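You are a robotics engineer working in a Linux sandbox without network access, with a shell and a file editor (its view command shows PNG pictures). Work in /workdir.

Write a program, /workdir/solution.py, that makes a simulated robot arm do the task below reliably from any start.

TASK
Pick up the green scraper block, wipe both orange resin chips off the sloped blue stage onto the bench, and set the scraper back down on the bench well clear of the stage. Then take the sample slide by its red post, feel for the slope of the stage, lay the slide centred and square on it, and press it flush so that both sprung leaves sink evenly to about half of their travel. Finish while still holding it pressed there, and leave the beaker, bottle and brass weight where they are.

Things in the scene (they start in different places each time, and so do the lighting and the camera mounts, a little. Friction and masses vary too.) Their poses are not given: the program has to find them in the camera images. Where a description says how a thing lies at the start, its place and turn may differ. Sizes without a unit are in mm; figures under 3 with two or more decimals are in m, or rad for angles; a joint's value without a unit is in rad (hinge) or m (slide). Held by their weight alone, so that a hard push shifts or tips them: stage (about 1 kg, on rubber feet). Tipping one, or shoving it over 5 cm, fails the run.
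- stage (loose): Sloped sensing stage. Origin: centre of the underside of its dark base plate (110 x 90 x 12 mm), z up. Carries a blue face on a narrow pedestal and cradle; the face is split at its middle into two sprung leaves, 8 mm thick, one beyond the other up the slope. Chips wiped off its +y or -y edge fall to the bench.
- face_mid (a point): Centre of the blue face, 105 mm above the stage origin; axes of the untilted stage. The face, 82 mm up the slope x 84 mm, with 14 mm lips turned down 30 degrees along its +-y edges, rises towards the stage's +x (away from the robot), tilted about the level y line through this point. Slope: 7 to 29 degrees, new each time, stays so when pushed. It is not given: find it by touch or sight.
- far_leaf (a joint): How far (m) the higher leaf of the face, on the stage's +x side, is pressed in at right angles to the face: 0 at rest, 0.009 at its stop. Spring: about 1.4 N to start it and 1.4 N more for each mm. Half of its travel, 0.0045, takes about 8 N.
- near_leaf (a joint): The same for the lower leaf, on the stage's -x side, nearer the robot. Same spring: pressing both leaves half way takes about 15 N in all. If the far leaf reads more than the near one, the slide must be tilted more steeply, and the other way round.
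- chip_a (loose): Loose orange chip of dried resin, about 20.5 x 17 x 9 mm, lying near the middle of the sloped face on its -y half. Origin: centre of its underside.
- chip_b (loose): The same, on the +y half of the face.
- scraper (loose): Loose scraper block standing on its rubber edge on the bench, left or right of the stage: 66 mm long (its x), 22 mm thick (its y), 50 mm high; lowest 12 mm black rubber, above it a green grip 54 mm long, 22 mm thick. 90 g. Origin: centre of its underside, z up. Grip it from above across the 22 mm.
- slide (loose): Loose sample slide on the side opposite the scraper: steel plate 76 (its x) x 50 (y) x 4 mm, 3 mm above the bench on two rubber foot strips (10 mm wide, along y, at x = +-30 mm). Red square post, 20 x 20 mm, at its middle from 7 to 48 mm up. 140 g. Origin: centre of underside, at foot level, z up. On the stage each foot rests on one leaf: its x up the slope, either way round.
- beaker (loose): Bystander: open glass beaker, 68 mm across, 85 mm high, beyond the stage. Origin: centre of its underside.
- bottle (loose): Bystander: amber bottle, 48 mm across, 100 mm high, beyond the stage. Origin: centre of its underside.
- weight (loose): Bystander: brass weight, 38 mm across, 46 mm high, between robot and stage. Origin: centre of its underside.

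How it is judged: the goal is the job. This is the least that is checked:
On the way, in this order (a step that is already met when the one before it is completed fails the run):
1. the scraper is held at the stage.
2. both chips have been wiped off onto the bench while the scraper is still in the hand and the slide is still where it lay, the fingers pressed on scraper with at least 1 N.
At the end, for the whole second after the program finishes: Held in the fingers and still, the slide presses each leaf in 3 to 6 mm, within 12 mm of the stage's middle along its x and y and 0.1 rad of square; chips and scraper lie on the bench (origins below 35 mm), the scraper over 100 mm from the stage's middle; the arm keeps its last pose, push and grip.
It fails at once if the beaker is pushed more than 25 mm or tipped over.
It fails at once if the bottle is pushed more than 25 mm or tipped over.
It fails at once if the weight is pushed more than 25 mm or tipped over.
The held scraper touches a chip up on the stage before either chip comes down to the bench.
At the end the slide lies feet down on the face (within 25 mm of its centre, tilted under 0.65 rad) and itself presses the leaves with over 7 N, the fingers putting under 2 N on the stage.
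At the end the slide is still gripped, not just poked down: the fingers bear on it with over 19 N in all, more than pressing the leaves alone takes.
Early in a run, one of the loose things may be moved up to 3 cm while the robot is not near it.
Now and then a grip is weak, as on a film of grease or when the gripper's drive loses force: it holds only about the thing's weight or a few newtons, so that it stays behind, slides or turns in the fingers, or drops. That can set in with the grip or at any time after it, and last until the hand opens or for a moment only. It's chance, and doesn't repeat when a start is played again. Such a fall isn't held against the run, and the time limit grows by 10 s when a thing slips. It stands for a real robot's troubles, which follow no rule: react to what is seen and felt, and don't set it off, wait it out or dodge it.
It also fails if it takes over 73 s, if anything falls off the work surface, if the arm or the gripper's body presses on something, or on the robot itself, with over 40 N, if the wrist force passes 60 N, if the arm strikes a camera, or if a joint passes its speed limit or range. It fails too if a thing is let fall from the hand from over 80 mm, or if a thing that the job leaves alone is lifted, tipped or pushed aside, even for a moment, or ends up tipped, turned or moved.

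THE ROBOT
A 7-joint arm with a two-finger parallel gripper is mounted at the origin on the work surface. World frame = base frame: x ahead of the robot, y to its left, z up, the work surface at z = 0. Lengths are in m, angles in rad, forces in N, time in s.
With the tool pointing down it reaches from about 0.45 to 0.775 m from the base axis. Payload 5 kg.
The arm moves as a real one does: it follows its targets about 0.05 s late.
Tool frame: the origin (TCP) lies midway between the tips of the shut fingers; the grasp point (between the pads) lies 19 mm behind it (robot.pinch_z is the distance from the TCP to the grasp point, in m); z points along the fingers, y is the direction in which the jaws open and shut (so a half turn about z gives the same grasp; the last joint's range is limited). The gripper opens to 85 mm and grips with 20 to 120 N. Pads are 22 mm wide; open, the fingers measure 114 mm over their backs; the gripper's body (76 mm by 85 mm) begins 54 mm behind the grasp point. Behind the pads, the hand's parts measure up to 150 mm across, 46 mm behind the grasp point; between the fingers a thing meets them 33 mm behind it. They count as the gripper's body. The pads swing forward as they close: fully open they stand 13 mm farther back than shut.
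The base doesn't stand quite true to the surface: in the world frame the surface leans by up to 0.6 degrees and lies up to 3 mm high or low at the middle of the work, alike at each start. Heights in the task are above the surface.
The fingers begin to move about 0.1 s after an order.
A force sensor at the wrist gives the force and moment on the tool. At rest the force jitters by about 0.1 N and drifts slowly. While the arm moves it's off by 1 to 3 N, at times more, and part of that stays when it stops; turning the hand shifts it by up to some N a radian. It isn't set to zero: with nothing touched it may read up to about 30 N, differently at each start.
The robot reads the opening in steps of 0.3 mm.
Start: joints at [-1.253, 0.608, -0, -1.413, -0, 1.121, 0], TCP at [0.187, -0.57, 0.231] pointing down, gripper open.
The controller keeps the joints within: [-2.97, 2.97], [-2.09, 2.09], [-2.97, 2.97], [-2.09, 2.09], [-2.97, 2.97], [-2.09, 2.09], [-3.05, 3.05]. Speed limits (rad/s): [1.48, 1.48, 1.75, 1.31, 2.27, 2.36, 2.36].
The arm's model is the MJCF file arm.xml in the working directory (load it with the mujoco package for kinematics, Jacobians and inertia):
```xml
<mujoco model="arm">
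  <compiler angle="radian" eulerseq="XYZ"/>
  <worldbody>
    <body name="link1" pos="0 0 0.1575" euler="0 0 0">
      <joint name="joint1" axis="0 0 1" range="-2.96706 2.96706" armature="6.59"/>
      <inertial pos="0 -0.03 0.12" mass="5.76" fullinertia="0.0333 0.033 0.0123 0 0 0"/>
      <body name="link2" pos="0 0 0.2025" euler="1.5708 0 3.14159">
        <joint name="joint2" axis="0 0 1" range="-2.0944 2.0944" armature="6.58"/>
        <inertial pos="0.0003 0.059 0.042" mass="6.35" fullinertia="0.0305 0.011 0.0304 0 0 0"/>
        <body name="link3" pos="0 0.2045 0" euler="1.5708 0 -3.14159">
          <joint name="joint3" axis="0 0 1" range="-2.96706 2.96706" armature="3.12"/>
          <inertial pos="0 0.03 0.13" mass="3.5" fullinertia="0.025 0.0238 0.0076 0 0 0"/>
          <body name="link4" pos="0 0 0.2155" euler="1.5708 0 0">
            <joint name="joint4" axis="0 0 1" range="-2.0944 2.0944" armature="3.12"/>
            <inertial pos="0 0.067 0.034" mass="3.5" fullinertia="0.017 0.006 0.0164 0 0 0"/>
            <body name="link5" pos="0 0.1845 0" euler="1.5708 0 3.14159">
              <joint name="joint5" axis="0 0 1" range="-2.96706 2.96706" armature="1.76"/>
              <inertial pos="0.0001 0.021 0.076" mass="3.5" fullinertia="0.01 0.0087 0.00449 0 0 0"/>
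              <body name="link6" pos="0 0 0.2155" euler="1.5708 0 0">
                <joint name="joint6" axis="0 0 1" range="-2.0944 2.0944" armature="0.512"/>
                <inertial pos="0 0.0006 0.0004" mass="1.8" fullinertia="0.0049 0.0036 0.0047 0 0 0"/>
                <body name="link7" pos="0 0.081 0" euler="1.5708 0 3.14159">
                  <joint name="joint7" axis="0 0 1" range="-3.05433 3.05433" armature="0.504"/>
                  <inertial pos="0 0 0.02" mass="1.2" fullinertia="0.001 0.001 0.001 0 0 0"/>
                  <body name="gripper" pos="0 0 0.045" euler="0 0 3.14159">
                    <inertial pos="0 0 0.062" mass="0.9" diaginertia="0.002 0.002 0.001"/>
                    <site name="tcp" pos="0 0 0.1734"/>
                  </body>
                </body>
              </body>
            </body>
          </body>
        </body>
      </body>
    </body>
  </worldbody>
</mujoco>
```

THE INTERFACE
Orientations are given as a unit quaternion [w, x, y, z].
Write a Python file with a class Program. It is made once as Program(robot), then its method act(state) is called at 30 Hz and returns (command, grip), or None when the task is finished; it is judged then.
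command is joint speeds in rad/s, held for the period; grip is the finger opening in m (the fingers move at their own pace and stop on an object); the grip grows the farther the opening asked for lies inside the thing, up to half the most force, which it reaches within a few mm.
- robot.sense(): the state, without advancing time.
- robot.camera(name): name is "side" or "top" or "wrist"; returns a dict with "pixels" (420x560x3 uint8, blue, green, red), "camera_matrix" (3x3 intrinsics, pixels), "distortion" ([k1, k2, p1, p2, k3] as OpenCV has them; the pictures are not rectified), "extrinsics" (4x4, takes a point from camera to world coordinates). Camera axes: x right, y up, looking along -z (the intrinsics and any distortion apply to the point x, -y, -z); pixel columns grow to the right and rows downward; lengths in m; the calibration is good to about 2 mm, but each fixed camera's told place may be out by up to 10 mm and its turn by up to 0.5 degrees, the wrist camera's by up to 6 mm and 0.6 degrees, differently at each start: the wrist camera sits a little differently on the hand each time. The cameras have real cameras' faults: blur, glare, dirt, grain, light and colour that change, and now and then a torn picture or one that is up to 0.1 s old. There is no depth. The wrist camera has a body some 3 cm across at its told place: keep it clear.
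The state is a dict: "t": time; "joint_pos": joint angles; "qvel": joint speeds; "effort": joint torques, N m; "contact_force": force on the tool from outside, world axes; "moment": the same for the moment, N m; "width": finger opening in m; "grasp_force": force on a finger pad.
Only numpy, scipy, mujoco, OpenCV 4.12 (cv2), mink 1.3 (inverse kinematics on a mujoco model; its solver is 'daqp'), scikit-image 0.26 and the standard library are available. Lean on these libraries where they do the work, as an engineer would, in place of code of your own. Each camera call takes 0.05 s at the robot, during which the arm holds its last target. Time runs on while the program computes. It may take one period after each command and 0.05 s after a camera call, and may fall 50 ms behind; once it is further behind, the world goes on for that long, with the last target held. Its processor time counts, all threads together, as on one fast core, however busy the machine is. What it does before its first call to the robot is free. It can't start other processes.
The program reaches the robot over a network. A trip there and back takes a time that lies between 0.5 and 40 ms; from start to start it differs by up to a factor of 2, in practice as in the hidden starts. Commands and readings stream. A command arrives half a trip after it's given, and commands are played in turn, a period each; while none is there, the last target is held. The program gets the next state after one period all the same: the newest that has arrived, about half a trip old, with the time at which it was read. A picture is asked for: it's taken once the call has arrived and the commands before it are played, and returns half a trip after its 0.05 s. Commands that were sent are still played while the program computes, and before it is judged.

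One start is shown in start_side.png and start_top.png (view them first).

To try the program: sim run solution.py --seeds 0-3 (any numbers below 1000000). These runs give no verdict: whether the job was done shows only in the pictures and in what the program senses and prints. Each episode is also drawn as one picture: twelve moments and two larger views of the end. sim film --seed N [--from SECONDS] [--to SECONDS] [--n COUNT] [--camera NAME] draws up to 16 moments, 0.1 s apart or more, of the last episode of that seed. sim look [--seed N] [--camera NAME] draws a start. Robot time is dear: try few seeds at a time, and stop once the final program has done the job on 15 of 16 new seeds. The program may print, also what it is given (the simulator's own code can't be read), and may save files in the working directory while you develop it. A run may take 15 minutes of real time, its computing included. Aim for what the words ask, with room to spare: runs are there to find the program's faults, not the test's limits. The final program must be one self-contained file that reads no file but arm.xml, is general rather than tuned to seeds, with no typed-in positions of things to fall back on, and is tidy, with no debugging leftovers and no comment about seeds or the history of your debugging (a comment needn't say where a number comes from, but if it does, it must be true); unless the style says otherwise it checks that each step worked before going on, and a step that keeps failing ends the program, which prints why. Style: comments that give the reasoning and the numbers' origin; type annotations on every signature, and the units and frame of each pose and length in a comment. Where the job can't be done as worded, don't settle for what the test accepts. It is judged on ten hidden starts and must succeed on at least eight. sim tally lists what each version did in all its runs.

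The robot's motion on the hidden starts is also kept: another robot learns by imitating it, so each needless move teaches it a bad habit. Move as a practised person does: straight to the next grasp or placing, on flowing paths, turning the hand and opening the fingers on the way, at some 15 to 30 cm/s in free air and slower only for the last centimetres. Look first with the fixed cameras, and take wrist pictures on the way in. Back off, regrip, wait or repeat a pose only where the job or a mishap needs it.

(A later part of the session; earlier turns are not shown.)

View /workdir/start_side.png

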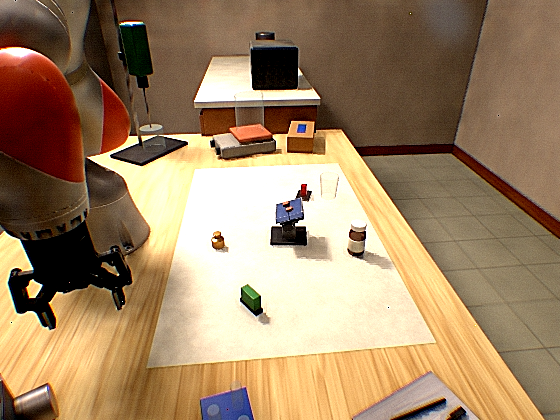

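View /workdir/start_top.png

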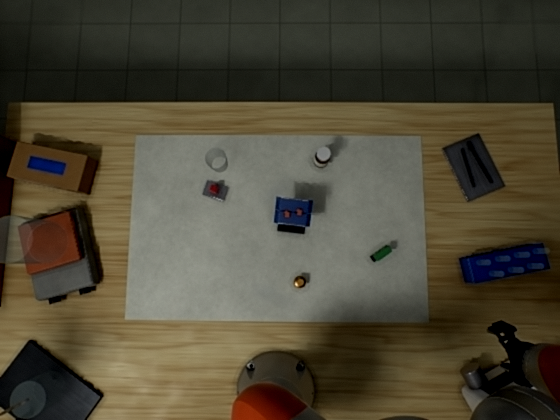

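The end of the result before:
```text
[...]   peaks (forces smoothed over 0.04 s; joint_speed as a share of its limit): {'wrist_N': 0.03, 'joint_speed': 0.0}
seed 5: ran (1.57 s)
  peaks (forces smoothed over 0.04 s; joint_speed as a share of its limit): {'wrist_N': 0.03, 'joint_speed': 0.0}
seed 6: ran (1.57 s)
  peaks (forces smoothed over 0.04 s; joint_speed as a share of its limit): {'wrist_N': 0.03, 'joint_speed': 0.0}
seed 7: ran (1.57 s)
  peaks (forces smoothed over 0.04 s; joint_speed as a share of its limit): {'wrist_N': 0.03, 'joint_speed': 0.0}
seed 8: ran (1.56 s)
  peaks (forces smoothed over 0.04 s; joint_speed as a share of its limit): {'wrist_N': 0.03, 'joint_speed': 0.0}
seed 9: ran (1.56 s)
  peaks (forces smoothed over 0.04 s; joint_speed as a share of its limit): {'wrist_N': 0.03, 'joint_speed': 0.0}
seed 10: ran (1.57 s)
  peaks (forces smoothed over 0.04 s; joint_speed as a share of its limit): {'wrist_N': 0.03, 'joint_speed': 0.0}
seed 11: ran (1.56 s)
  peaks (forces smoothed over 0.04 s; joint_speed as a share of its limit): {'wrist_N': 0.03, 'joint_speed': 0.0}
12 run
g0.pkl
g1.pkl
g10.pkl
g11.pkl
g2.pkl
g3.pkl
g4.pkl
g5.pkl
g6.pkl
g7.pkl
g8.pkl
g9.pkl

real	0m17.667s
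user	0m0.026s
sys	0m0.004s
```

```bash
cd /workdir; cat > m.py <<'E'
import pickle,cv2,numpy as np
D=[pickle.load(open(f'd/g{k}.pkl','rb')) for k in range(12)]
t=[cv2.resize(d['top']['pixels'][110:340,110:450],None,fx=1.5,fy=1.5) for d in D]
cv2.imwrite('pics/mt.png',np.vstack([np.hstack(t[i*3:i*3+3]) for i in range(4)]))
t=[cv2.resize(d['side']['pixels'][140:380,130:450],None,fx=1.5,fy=1.5) for d in D]
cv2.imwrite('pics/ms.png',np.vstack([np.hstack(t[i*3:i*3+3]) for i in range(4)]))
np.set_printoptions(precision=4,suppress=True)
for d in D: print(d['top']['extrinsics'][:3,3],d['side']['extrinsics'][:3,3],d['wrist']['extrinsics'][:3,3],d['wrist']['extrinsics'][:3,2],d['s']['contact_force'],d['s']['t'])
E
python m.py; ls -R run | head; ls pics
```

View /workdir/pics/mt.png

View /workdir/pics/ms.png

```text
[ 0.4115 -0.0067  1.2805] [ 0.4608 -1.0062  0.6846] [ 0.2258 -0.644   0.3754] [ 0.0994 -0.3046  0.9473] [ -0.3719  -4.1672 -16.5402] 0.2583
[ 0.3965 -0.0217  1.2708] [ 0.4633 -1.0126  0.6622] [ 0.2258 -0.644   0.3754] [ 0.0994 -0.3046  0.9473] [  1.5208 -10.9289  -5.017 ] 0.2583
[ 0.424  -0.0232  1.2805] [ 0.4431 -0.9989  0.6499] [ 0.2258 -0.644   0.3754] [ 0.0994 -0.3046  0.9473] [5.3854 0.1824 0.5187] 0.2667
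[ 0.4189 -0.0338  1.2528] [ 0.4636 -1.0265  0.6473] [ 0.2258 -0.644   0.3754] [ 0.0994 -0.3046  0.9473] [  5.9806  11.6271 -19.1685] 0.2583
[ 0.3984 -0.0354  1.2724] [ 0.4789 -1.0411  0.6768] [ 0.2258 -0.644   0.3754] [ 0.0994 -0.3046  0.9473] [-13.6162  -1.1722  -4.1984] 0.2667
[ 0.4339 -0.0362  1.2664] [ 0.4622 -1.0222  0.6637] [ 0.2258 -0.644   0.3754] [ 0.0994 -0.3046  0.9473] [-5.9822 15.4712  1.7587] 0.2667
[ 0.3922 -0.0333  1.2558] [ 0.4443 -1.0286  0.6702] [ 0.2258 -0.644   0.3754] [ 0.0994 -0.3046  0.9473] [  3.1291 -10.6066   1.2216] 0.2667
[ 0.4085 -0.0112  1.2612] [ 0.4442 -1.0163  0.6699] [ 0.2258 -0.644   0.3754] [ 0.0994 -0.3046  0.9473] [  2.6574 -13.634   -2.4843] 0.2667
[ 0.4304 -0.0165  1.2698] [ 0.4773 -1.0271  0.6886] [ 0.2258 -0.644   0.3754] [ 0.0994 -0.3046  0.9473] [-0.3566  0.5787  9.9378] 0.2583
[ 0.4115 -0.0215  1.2774] [ 0.4761 -1.0087  0.6686] [ 0.2258 -0.644   0.3754] [ 0.0994 -0.3046  0.9473] [-6.0462 -3.9849 -8.3526] 0.2583
[ 0.4034 -0.0312  1.2829] [ 0.472  -1.029   0.6942] [ 0.2258 -0.644   0.3754] [ 0.0994 -0.3046  0.9473] [-8.8576  5.9454 -6.9073] 0.2583
[ 0.4357 -0.0351  1.2817] [ 0.4805 -1.0042  0.6889] [ 0.2258 -0.644   0.3754] [ 0.0994 -0.3046  0.9473] [ 3.8621 19.835  11.6896] 0.2667
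look_1.png
look_2.png
look_3.png
look_4.png
ms.png
mt.png
ls: cannot access 'run': No such file or directory
```

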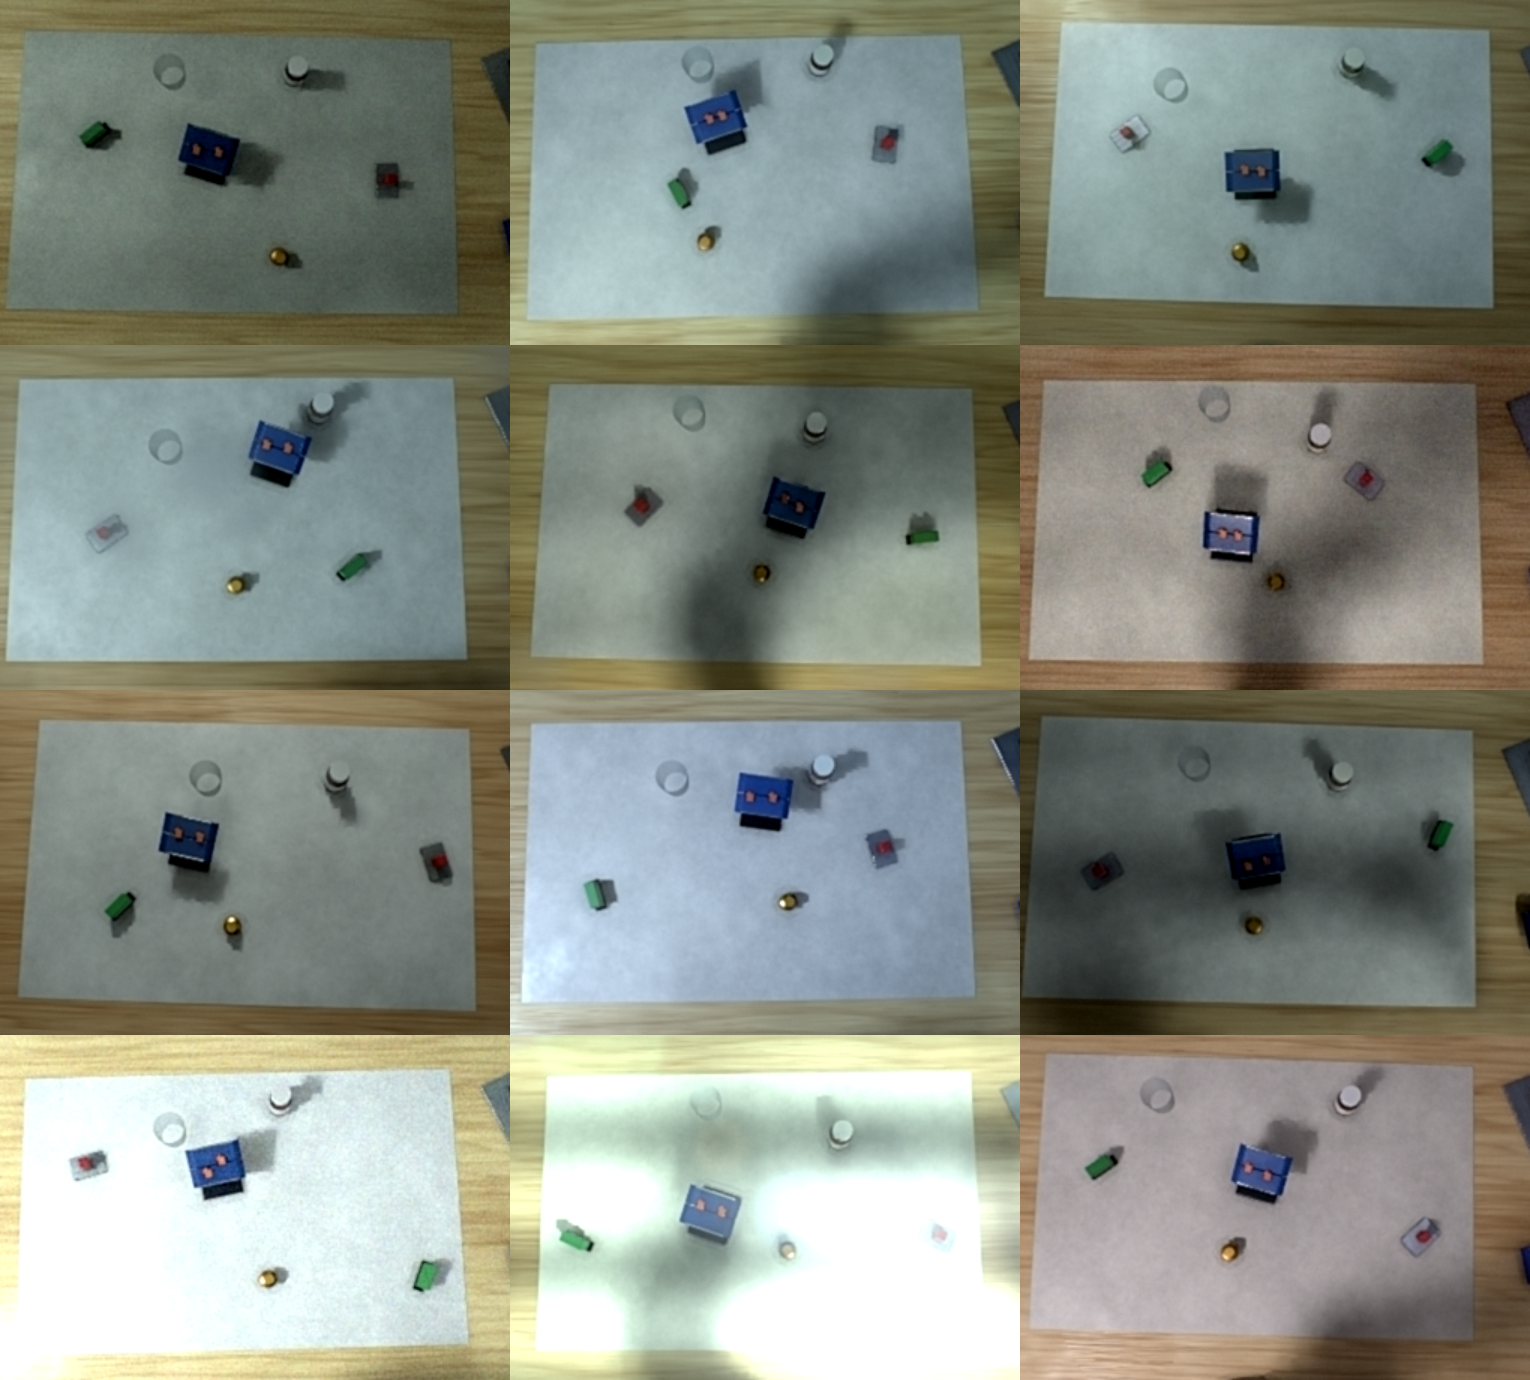

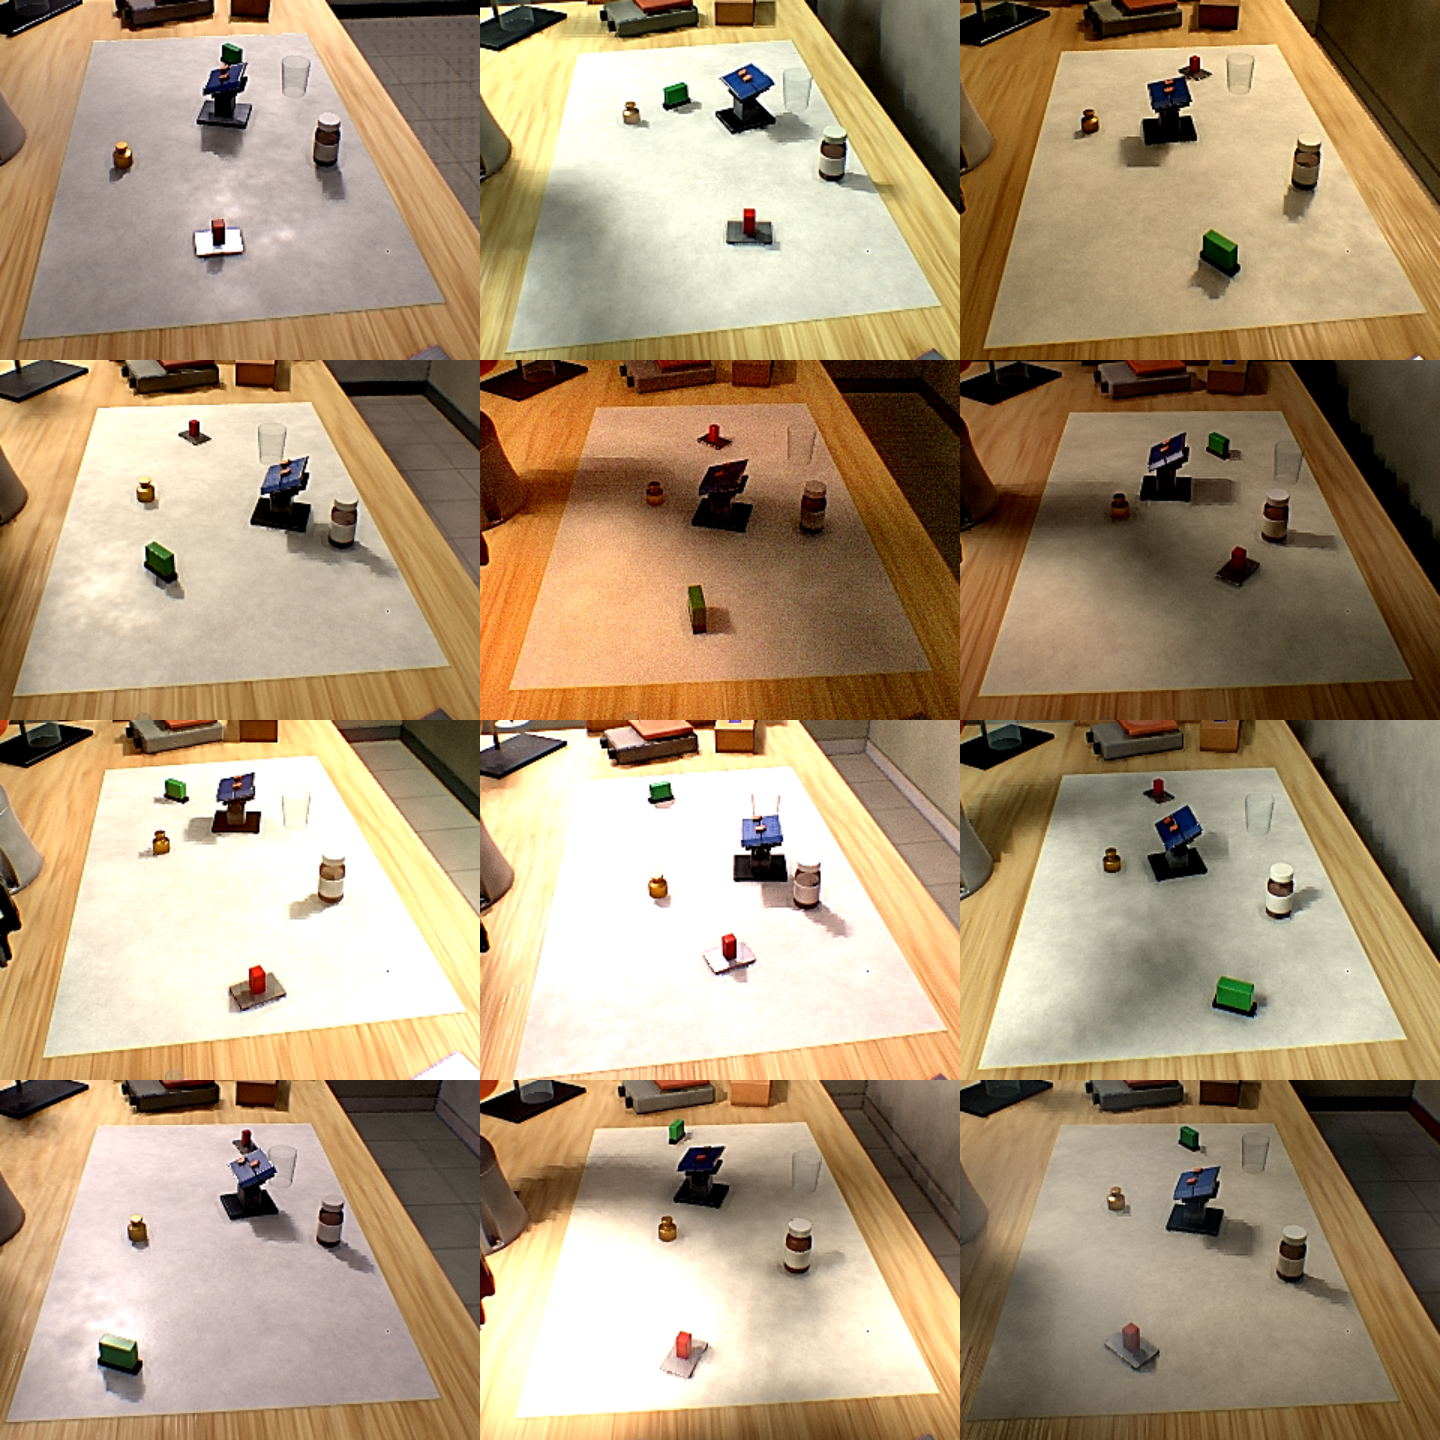

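```bash
cd /workdir; cat > a.py <<'E'
import pickle,cv2,numpy as np,mujoco
np.set_printoptions(precision=3,suppress=True,linewidth=200)
D=[pickle.load(open(f'd/g{k}.pkl','rb')) for k in range(12)]
def proj(c,P):
    E=c['extrinsics'];X=(P-E[:3,3])@E[:3,:3]*[1,-1,-1]
    return cv2.projectPoints(X.reshape(-1,3),np.zeros(3),np.zeros(3),c['camera_matrix'],c['distortion'])[0].reshape(-1,2)
xs=np.arange(.3,.9,.003);ys=np.arange(-.5,.5,.003)
def ortho(c,z):
    X,Y=np.meshgrid(xs,ys,indexing='ij');uv=proj(c,np.stack([X,Y,0*X+z],-1).reshape(-1,3)).reshape(*X.shape,2).astype('f')
    return cv2.remap(c['pixels'],uv,None,cv2.INTER_LINEAR).astype('f')
for d in D:
    out=[]
    for n,z in (('b',.105),('g',.045),('r',.04)):
        im=ortho(d['top'],z); w=np.median(im.reshape(-1,3),0); im=cv2.GaussianBlur(im/w,(0,0),1)
        b,g,r=im.transpose(2,0,1); s=im.max(2)+.15
        sc={'b':(b-np.maximum(r,g))/s,'g':(g-np.maximum(r,b))/s,'r':(r-g-1.0*np.maximum(g-b,0))/s}[n]
        sc=cv2.GaussianBlur(sc,(0,0),{'b':9,'g':2,'r':1.5}[n]); sc[:,:15]=0;sc[:,-15:]=0;sc[:15]=0;sc[-15:]=0
        if n=='r': sc[np.hypot(xs[:,None]-out[0],ys[None]-out[1])<.09]=0
        i,j=np.unravel_index(sc.argmax(),sc.shape); m=sc.max()
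        sc[np.hypot(xs[:,None]-xs[i],ys[None]-ys[j])<.08]=0
        out+=[xs[i],ys[j],m,sc.max()]
    print(np.array(out))
m=mujoco.MjModel.from_xml_path('arm.xml');dd=mujoco.MjData(m);dd.qpos[:]=D[0]['s']['joint_pos'];mujoco.mj_kinematics(m,dd)
T=np.eye(4);T[:3,:3]=dd.site_xmat[0].reshape(3,3);T[:3,3]=dd.site_xpos[0];print(T);C=np.linalg.inv(T)@D[0]['wrist']['extrinsics'];print(C*1000)
t=[]
for d in D:
    im=cv2.resize(d['wrist']['pixels'],None,fx=2,fy=2,interpolation=cv2.INTER_CUBIC)
    P=np.array([[x,y,z] for x in(-.011,.011) for y in (-.0427,.0427) for z in (-.013,-.05)])
    for u in proj(d['wrist'],P@T[:3,:3].T+T[:3,3]): cv2.circle(im,tuple((u*2+.5).round().astype(int)),2,(0,255,255),-1)
    t.append(im[520:800,260:1020])
cv2.imwrite('pics/mw.png',np.vstack([np.hstack(t[i*2:i*2+2]) for i in range(6)]))
E
python a.py
```

View /workdir/pics/mw.png

```text
[ 0.558  0.061  0.368  0.111  0.594  0.31   0.424  0.053  0.51  -0.335  0.671  0.013]
[ 0.618  0.067  0.258  0.106  0.465  0.166  0.305  0.037  0.567 -0.284  0.503  0.007]
[ 0.486  0.031  0.185  0.062  0.546 -0.371  0.396  0.087  0.576  0.31   0.22   0.019]
[ 0.645 -0.095  0.277  0.091  0.408 -0.236  0.321  0.027  0.489  0.283  0.172  0.013]
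[ 0.54  -0.071  0.316  0.147  0.474 -0.353  0.418  0.016  0.537  0.25   0.54   0.   ]
[ 0.474  0.025  0.196  0.133  0.609  0.217  0.384  0.033  0.603 -0.239  0.564  0.   ]
[ 0.546  0.118  0.243  0.077  0.411  0.268  0.414  0.031  0.525 -0.407  0.634  0.   ]
[ 0.633 -0.038  0.327  0.087  0.441  0.325  0.215  0.01   0.534 -0.293  0.495  0.007]
[ 0.525 -0.014  0.407  0.173  0.582 -0.41   0.454  0.     0.486  0.325  0.622  0.   ]
[ 0.606  0.037  0.237  0.092  0.366 -0.386  0.316  0.024  0.633  0.34   0.398  0.054]
[ 0.489  0.103  0.219  0.123  0.432  0.391  0.181  0.     0.444 -0.395  0.116  0.058]
[ 0.558 -0.023  0.264  0.104  0.567  0.343  0.333  0.008  0.435 -0.365  0.446  0.057]
[[ 0.312 -0.95   0.     0.187]
 [-0.95  -0.312  0.    -0.57 ]
 [-0.    -0.    -1.     0.231]
 [ 0.     0.     0.     1.   ]]
[[   0.469  947.291  320.373   82.342]
 [ 999.999   -0.729    0.693  -13.242]
 [   0.89   320.372 -947.291 -144.124]
 [   0.       0.       0.    1000.   ]]
```

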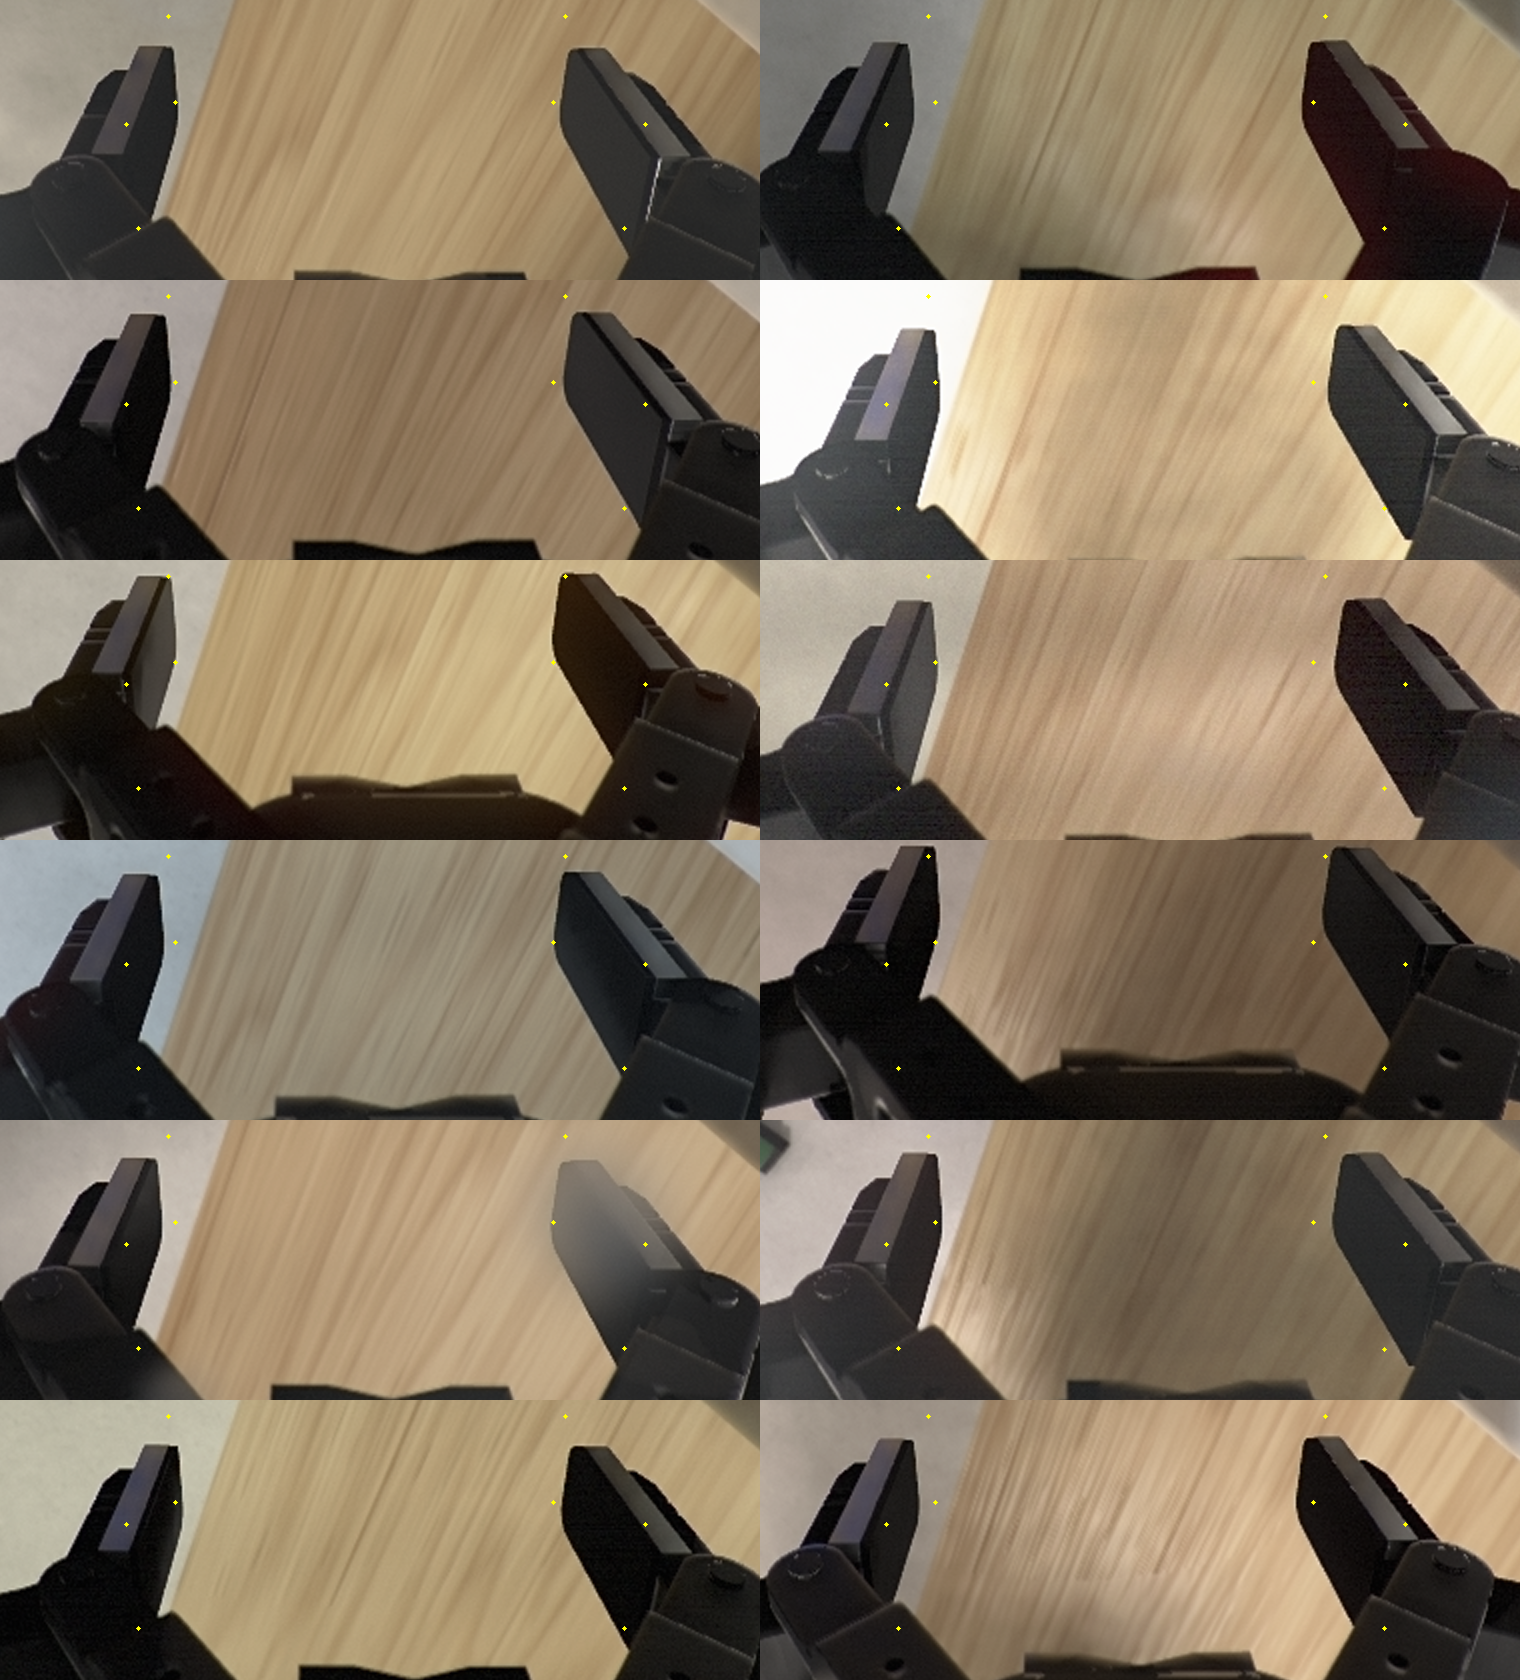

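```bash
cd /workdir; mkdir -p e; cat > explore.py <<'E'
import numpy as np, pickle, time, os, cv2, mujoco, mink
from scipy.spatial.transform import Rotation as Ro
def proj(c,P):
    E=c['extrinsics'];X=(P-E[:3,3])@E[:3,:3]*[1,-1,-1]
    return cv2.projectPoints(X.reshape(-1,3),np.zeros(3),np.zeros(3),c['camera_matrix'],c['distortion'])[0].reshape(-1,2)
xs=np.arange(.3,.9,.005);ys=np.arange(-.5,.5,.005)
def ortho(c,z):
    X,Y=np.meshgrid(xs,ys,indexing='ij');uv=proj(c,np.stack([X,Y,0*X+z],-1).reshape(-1,3)).reshape(*X.shape,2).astype('f')
    return cv2.remap(c['pixels'],uv,None,cv2.INTER_LINEAR).astype('f')
def rot(y,l): return Ro.from_euler('ZYX',[y,-l,np.pi]).as_matrix()
class Program:
    def __init__(s, robot):
        s.r=robot; s.m=mujoco.MjModel.from_xml_path('arm.xml'); s.c=mink.Configuration(s.m)
        s.ft=mink.FrameTask('tcp','site',1,.3,lm_damping=1e-3); s.pt=mink.PostureTask(s.m,[0,0,.01,0,0,0,0]); s.pt.set_target(np.zeros(7))
        s.lim=[mink.ConfigurationLimit(s.m),mink.VelocityLimit(s.m,{f'joint{i+1}':.85*v for i,v in enumerate([1.48,1.48,1.75,1.31,2.27,2.36,2.36])})]
        s.L=dict(pics=[],st=[]); s.g=s.run()
    def pic(s,tag,n='wrist'):
        c=s.r.camera(n); c['tag']=tag; c['s']=s.r.sense(); c['q']=s.c.q; s.L['pics'].append(c); return c
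    def go(s,p,T):
        p=np.array(p,float);p0=s.p.copy();n=int(T*30)
        for i in range(1,n+1):
            u=i/n;u=u**3*(10-15*u+6*u*u);s.p=p0+(p-p0)*u
            s.ft.set_target(mink.SE3.from_rotation_and_translation(mink.SO3.from_matrix(rot(*s.p[3:])),s.p[:3]))
            v=mink.solve_ik(s.c,[s.ft,s.pt],1/30,'daqp',limits=s.lim); s.c.integrate_inplace(v,1/30)
            yield v,.085
    def run(s):
        s.c.update(s.st['joint_pos']); s.p=np.array([.187,-.57,.231,-1.253,0])
        top=s.pic('top','top');s.pic('side','side');s.pic('start')
        out={}
        for n,z in (('b',.105),('g',.045),('r',.04)):
            im=ortho(top,z); w=np.median(im.reshape(-1,3),0); im=cv2.GaussianBlur(im/w,(0,0),.6)
            b,g,r=im.transpose(2,0,1); q=im.max(2)+.15
            sc={'b':(b-np.maximum(r,g))/q,'g':(g-np.maximum(r,b))/q,'r':(r-g-1.0*np.maximum(g-b,0))/q}[n]
            sc=cv2.GaussianBlur(sc,(0,0),{'b':6,'g':1.2,'r':1}[n]); sc[:,:9]=0;sc[:,-9:]=0;sc[:9]=0;sc[-9:]=0
            if n=='r': sc[np.hypot(xs[:,None]-out['b'][0],ys[None]-out['b'][1])<.09]=0
            i,j=np.unravel_index(sc.argmax(),sc.shape); out[n]=np.array([xs[i],ys[j]])
        s.L['out']=out
        for n in sorted(out,key=lambda n:out[n][1]):
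            x,y=out[n]; a=np.arctan2(y,x)
            if n=='b': V=[[x,y-.08,.23,0,0],[x,y,.19,0,0.1],[x,y+.05,.2,0.6,0]]
            else: V=[[x,y,.17,a,0],[x,y,.12,a+.7,-.2]]
            for k,p in enumerate(V):
                yield from s.go(p,2 if k==0 else 1); 
                yield from s.go(p,.2); s.pic(n)
            if n!='b': yield from s.go([x,y,.2,a,0],.8)
        pickle.dump(s.L,open(f'e/{os.getpid()}_{time.time():.0f}.pkl','wb'))
    def act(s,st):
        s.st=st; s.L['st'].append((st,s.c.q)); return next(s.g,None)
E
time sim run explore.py --seeds 0-7; cat > m.py <<'E'
import pickle,cv2,numpy as np,glob
D=[pickle.load(open(f,'rb')) for f in sorted(glob.glob('e/*.pkl'))]
rows=[]
for d in D:
    P=d['pics'];t=[[p for p in P if p['tag']==n][k]['pixels'] for n,k in(('g',1),('r',1),('b',0),('b',1))]
    rows.append(np.hstack([x[:330,40:520] for x in t]))
cv2.imwrite('pics/m1.png',np.vstack(rows[:4]));cv2.imwrite('pics/m2.png',np.vstack(rows[4:]))
E
python m.py; ls e
```

View /workdir/pics/m1.png

View /workdir/pics/m2.png

```text
seed 0: ran (14.82 s)
  peaks (forces smoothed over 0.04 s; joint_speed as a share of its limit): {'wrist_N': 1.81, 'joint_speed': 0.56}
seed 1: ran (14.82 s)
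  peaks (forces smoothed over 0.04 s; joint_speed as a share of its limit): {'wrist_N': 1.79, 'joint_speed': 0.58}
seed 2: ran (14.82 s)
  peaks (forces smoothed over 0.04 s; joint_speed as a share of its limit): {'wrist_N': 1.79, 'joint_speed': 0.59}
seed 3: ran (14.83 s)
  peaks (forces smoothed over 0.04 s; joint_speed as a share of its limit): {'wrist_N': 1.8, 'joint_speed': 0.59}
seed 4: ran (14.82 s)
  peaks (forces smoothed over 0.04 s; joint_speed as a share of its limit): {'wrist_N': 1.8, 'joint_speed': 0.56}
seed 5: ran (14.83 s)
  peaks (forces smoothed over 0.04 s; joint_speed as a share of its limit): {'wrist_N': 1.8, 'joint_speed': 0.57}
seed 6: ran (14.82 s)
  peaks (forces smoothed over 0.04 s; joint_speed as a share of its limit): {'wrist_N': 1.79, 'joint_speed': 0.59}
seed 7: ran (14.82 s)
  peaks (forces smoothed over 0.04 s; joint_speed as a share of its limit): {'wrist_N': 1.79, 'joint_speed': 0.59}
seed 0 drawn, picture: /workdir/pics/film_20_0.png
seed 1 drawn, picture: /workdir/pics/film_20_1.png
seed 2 drawn, picture: /workdir/pics/film_20_2.png
seed 3 drawn, picture: /workdir/pics/film_20_3.png
seed 4 drawn, picture: /workdir/pics/film_20_4.png
seed 5 drawn, picture: /workdir/pics/film_20_5.png
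seed 6 drawn, picture: /workdir/pics/film_20_6.png
seed 7 drawn, picture: /workdir/pics/film_20_7.png
8 run
4467_1799213812.pkl
4470_1799213812.pkl
4471_1799213812.pkl
4472_1799213812.pkl
5927_1799213828.pkl
5930_1799213828.pkl
5933_1799213828.pkl
5936_1799213828.pkl

real	0m37.506s
user	0m0.023s
sys	0m0.009s
```

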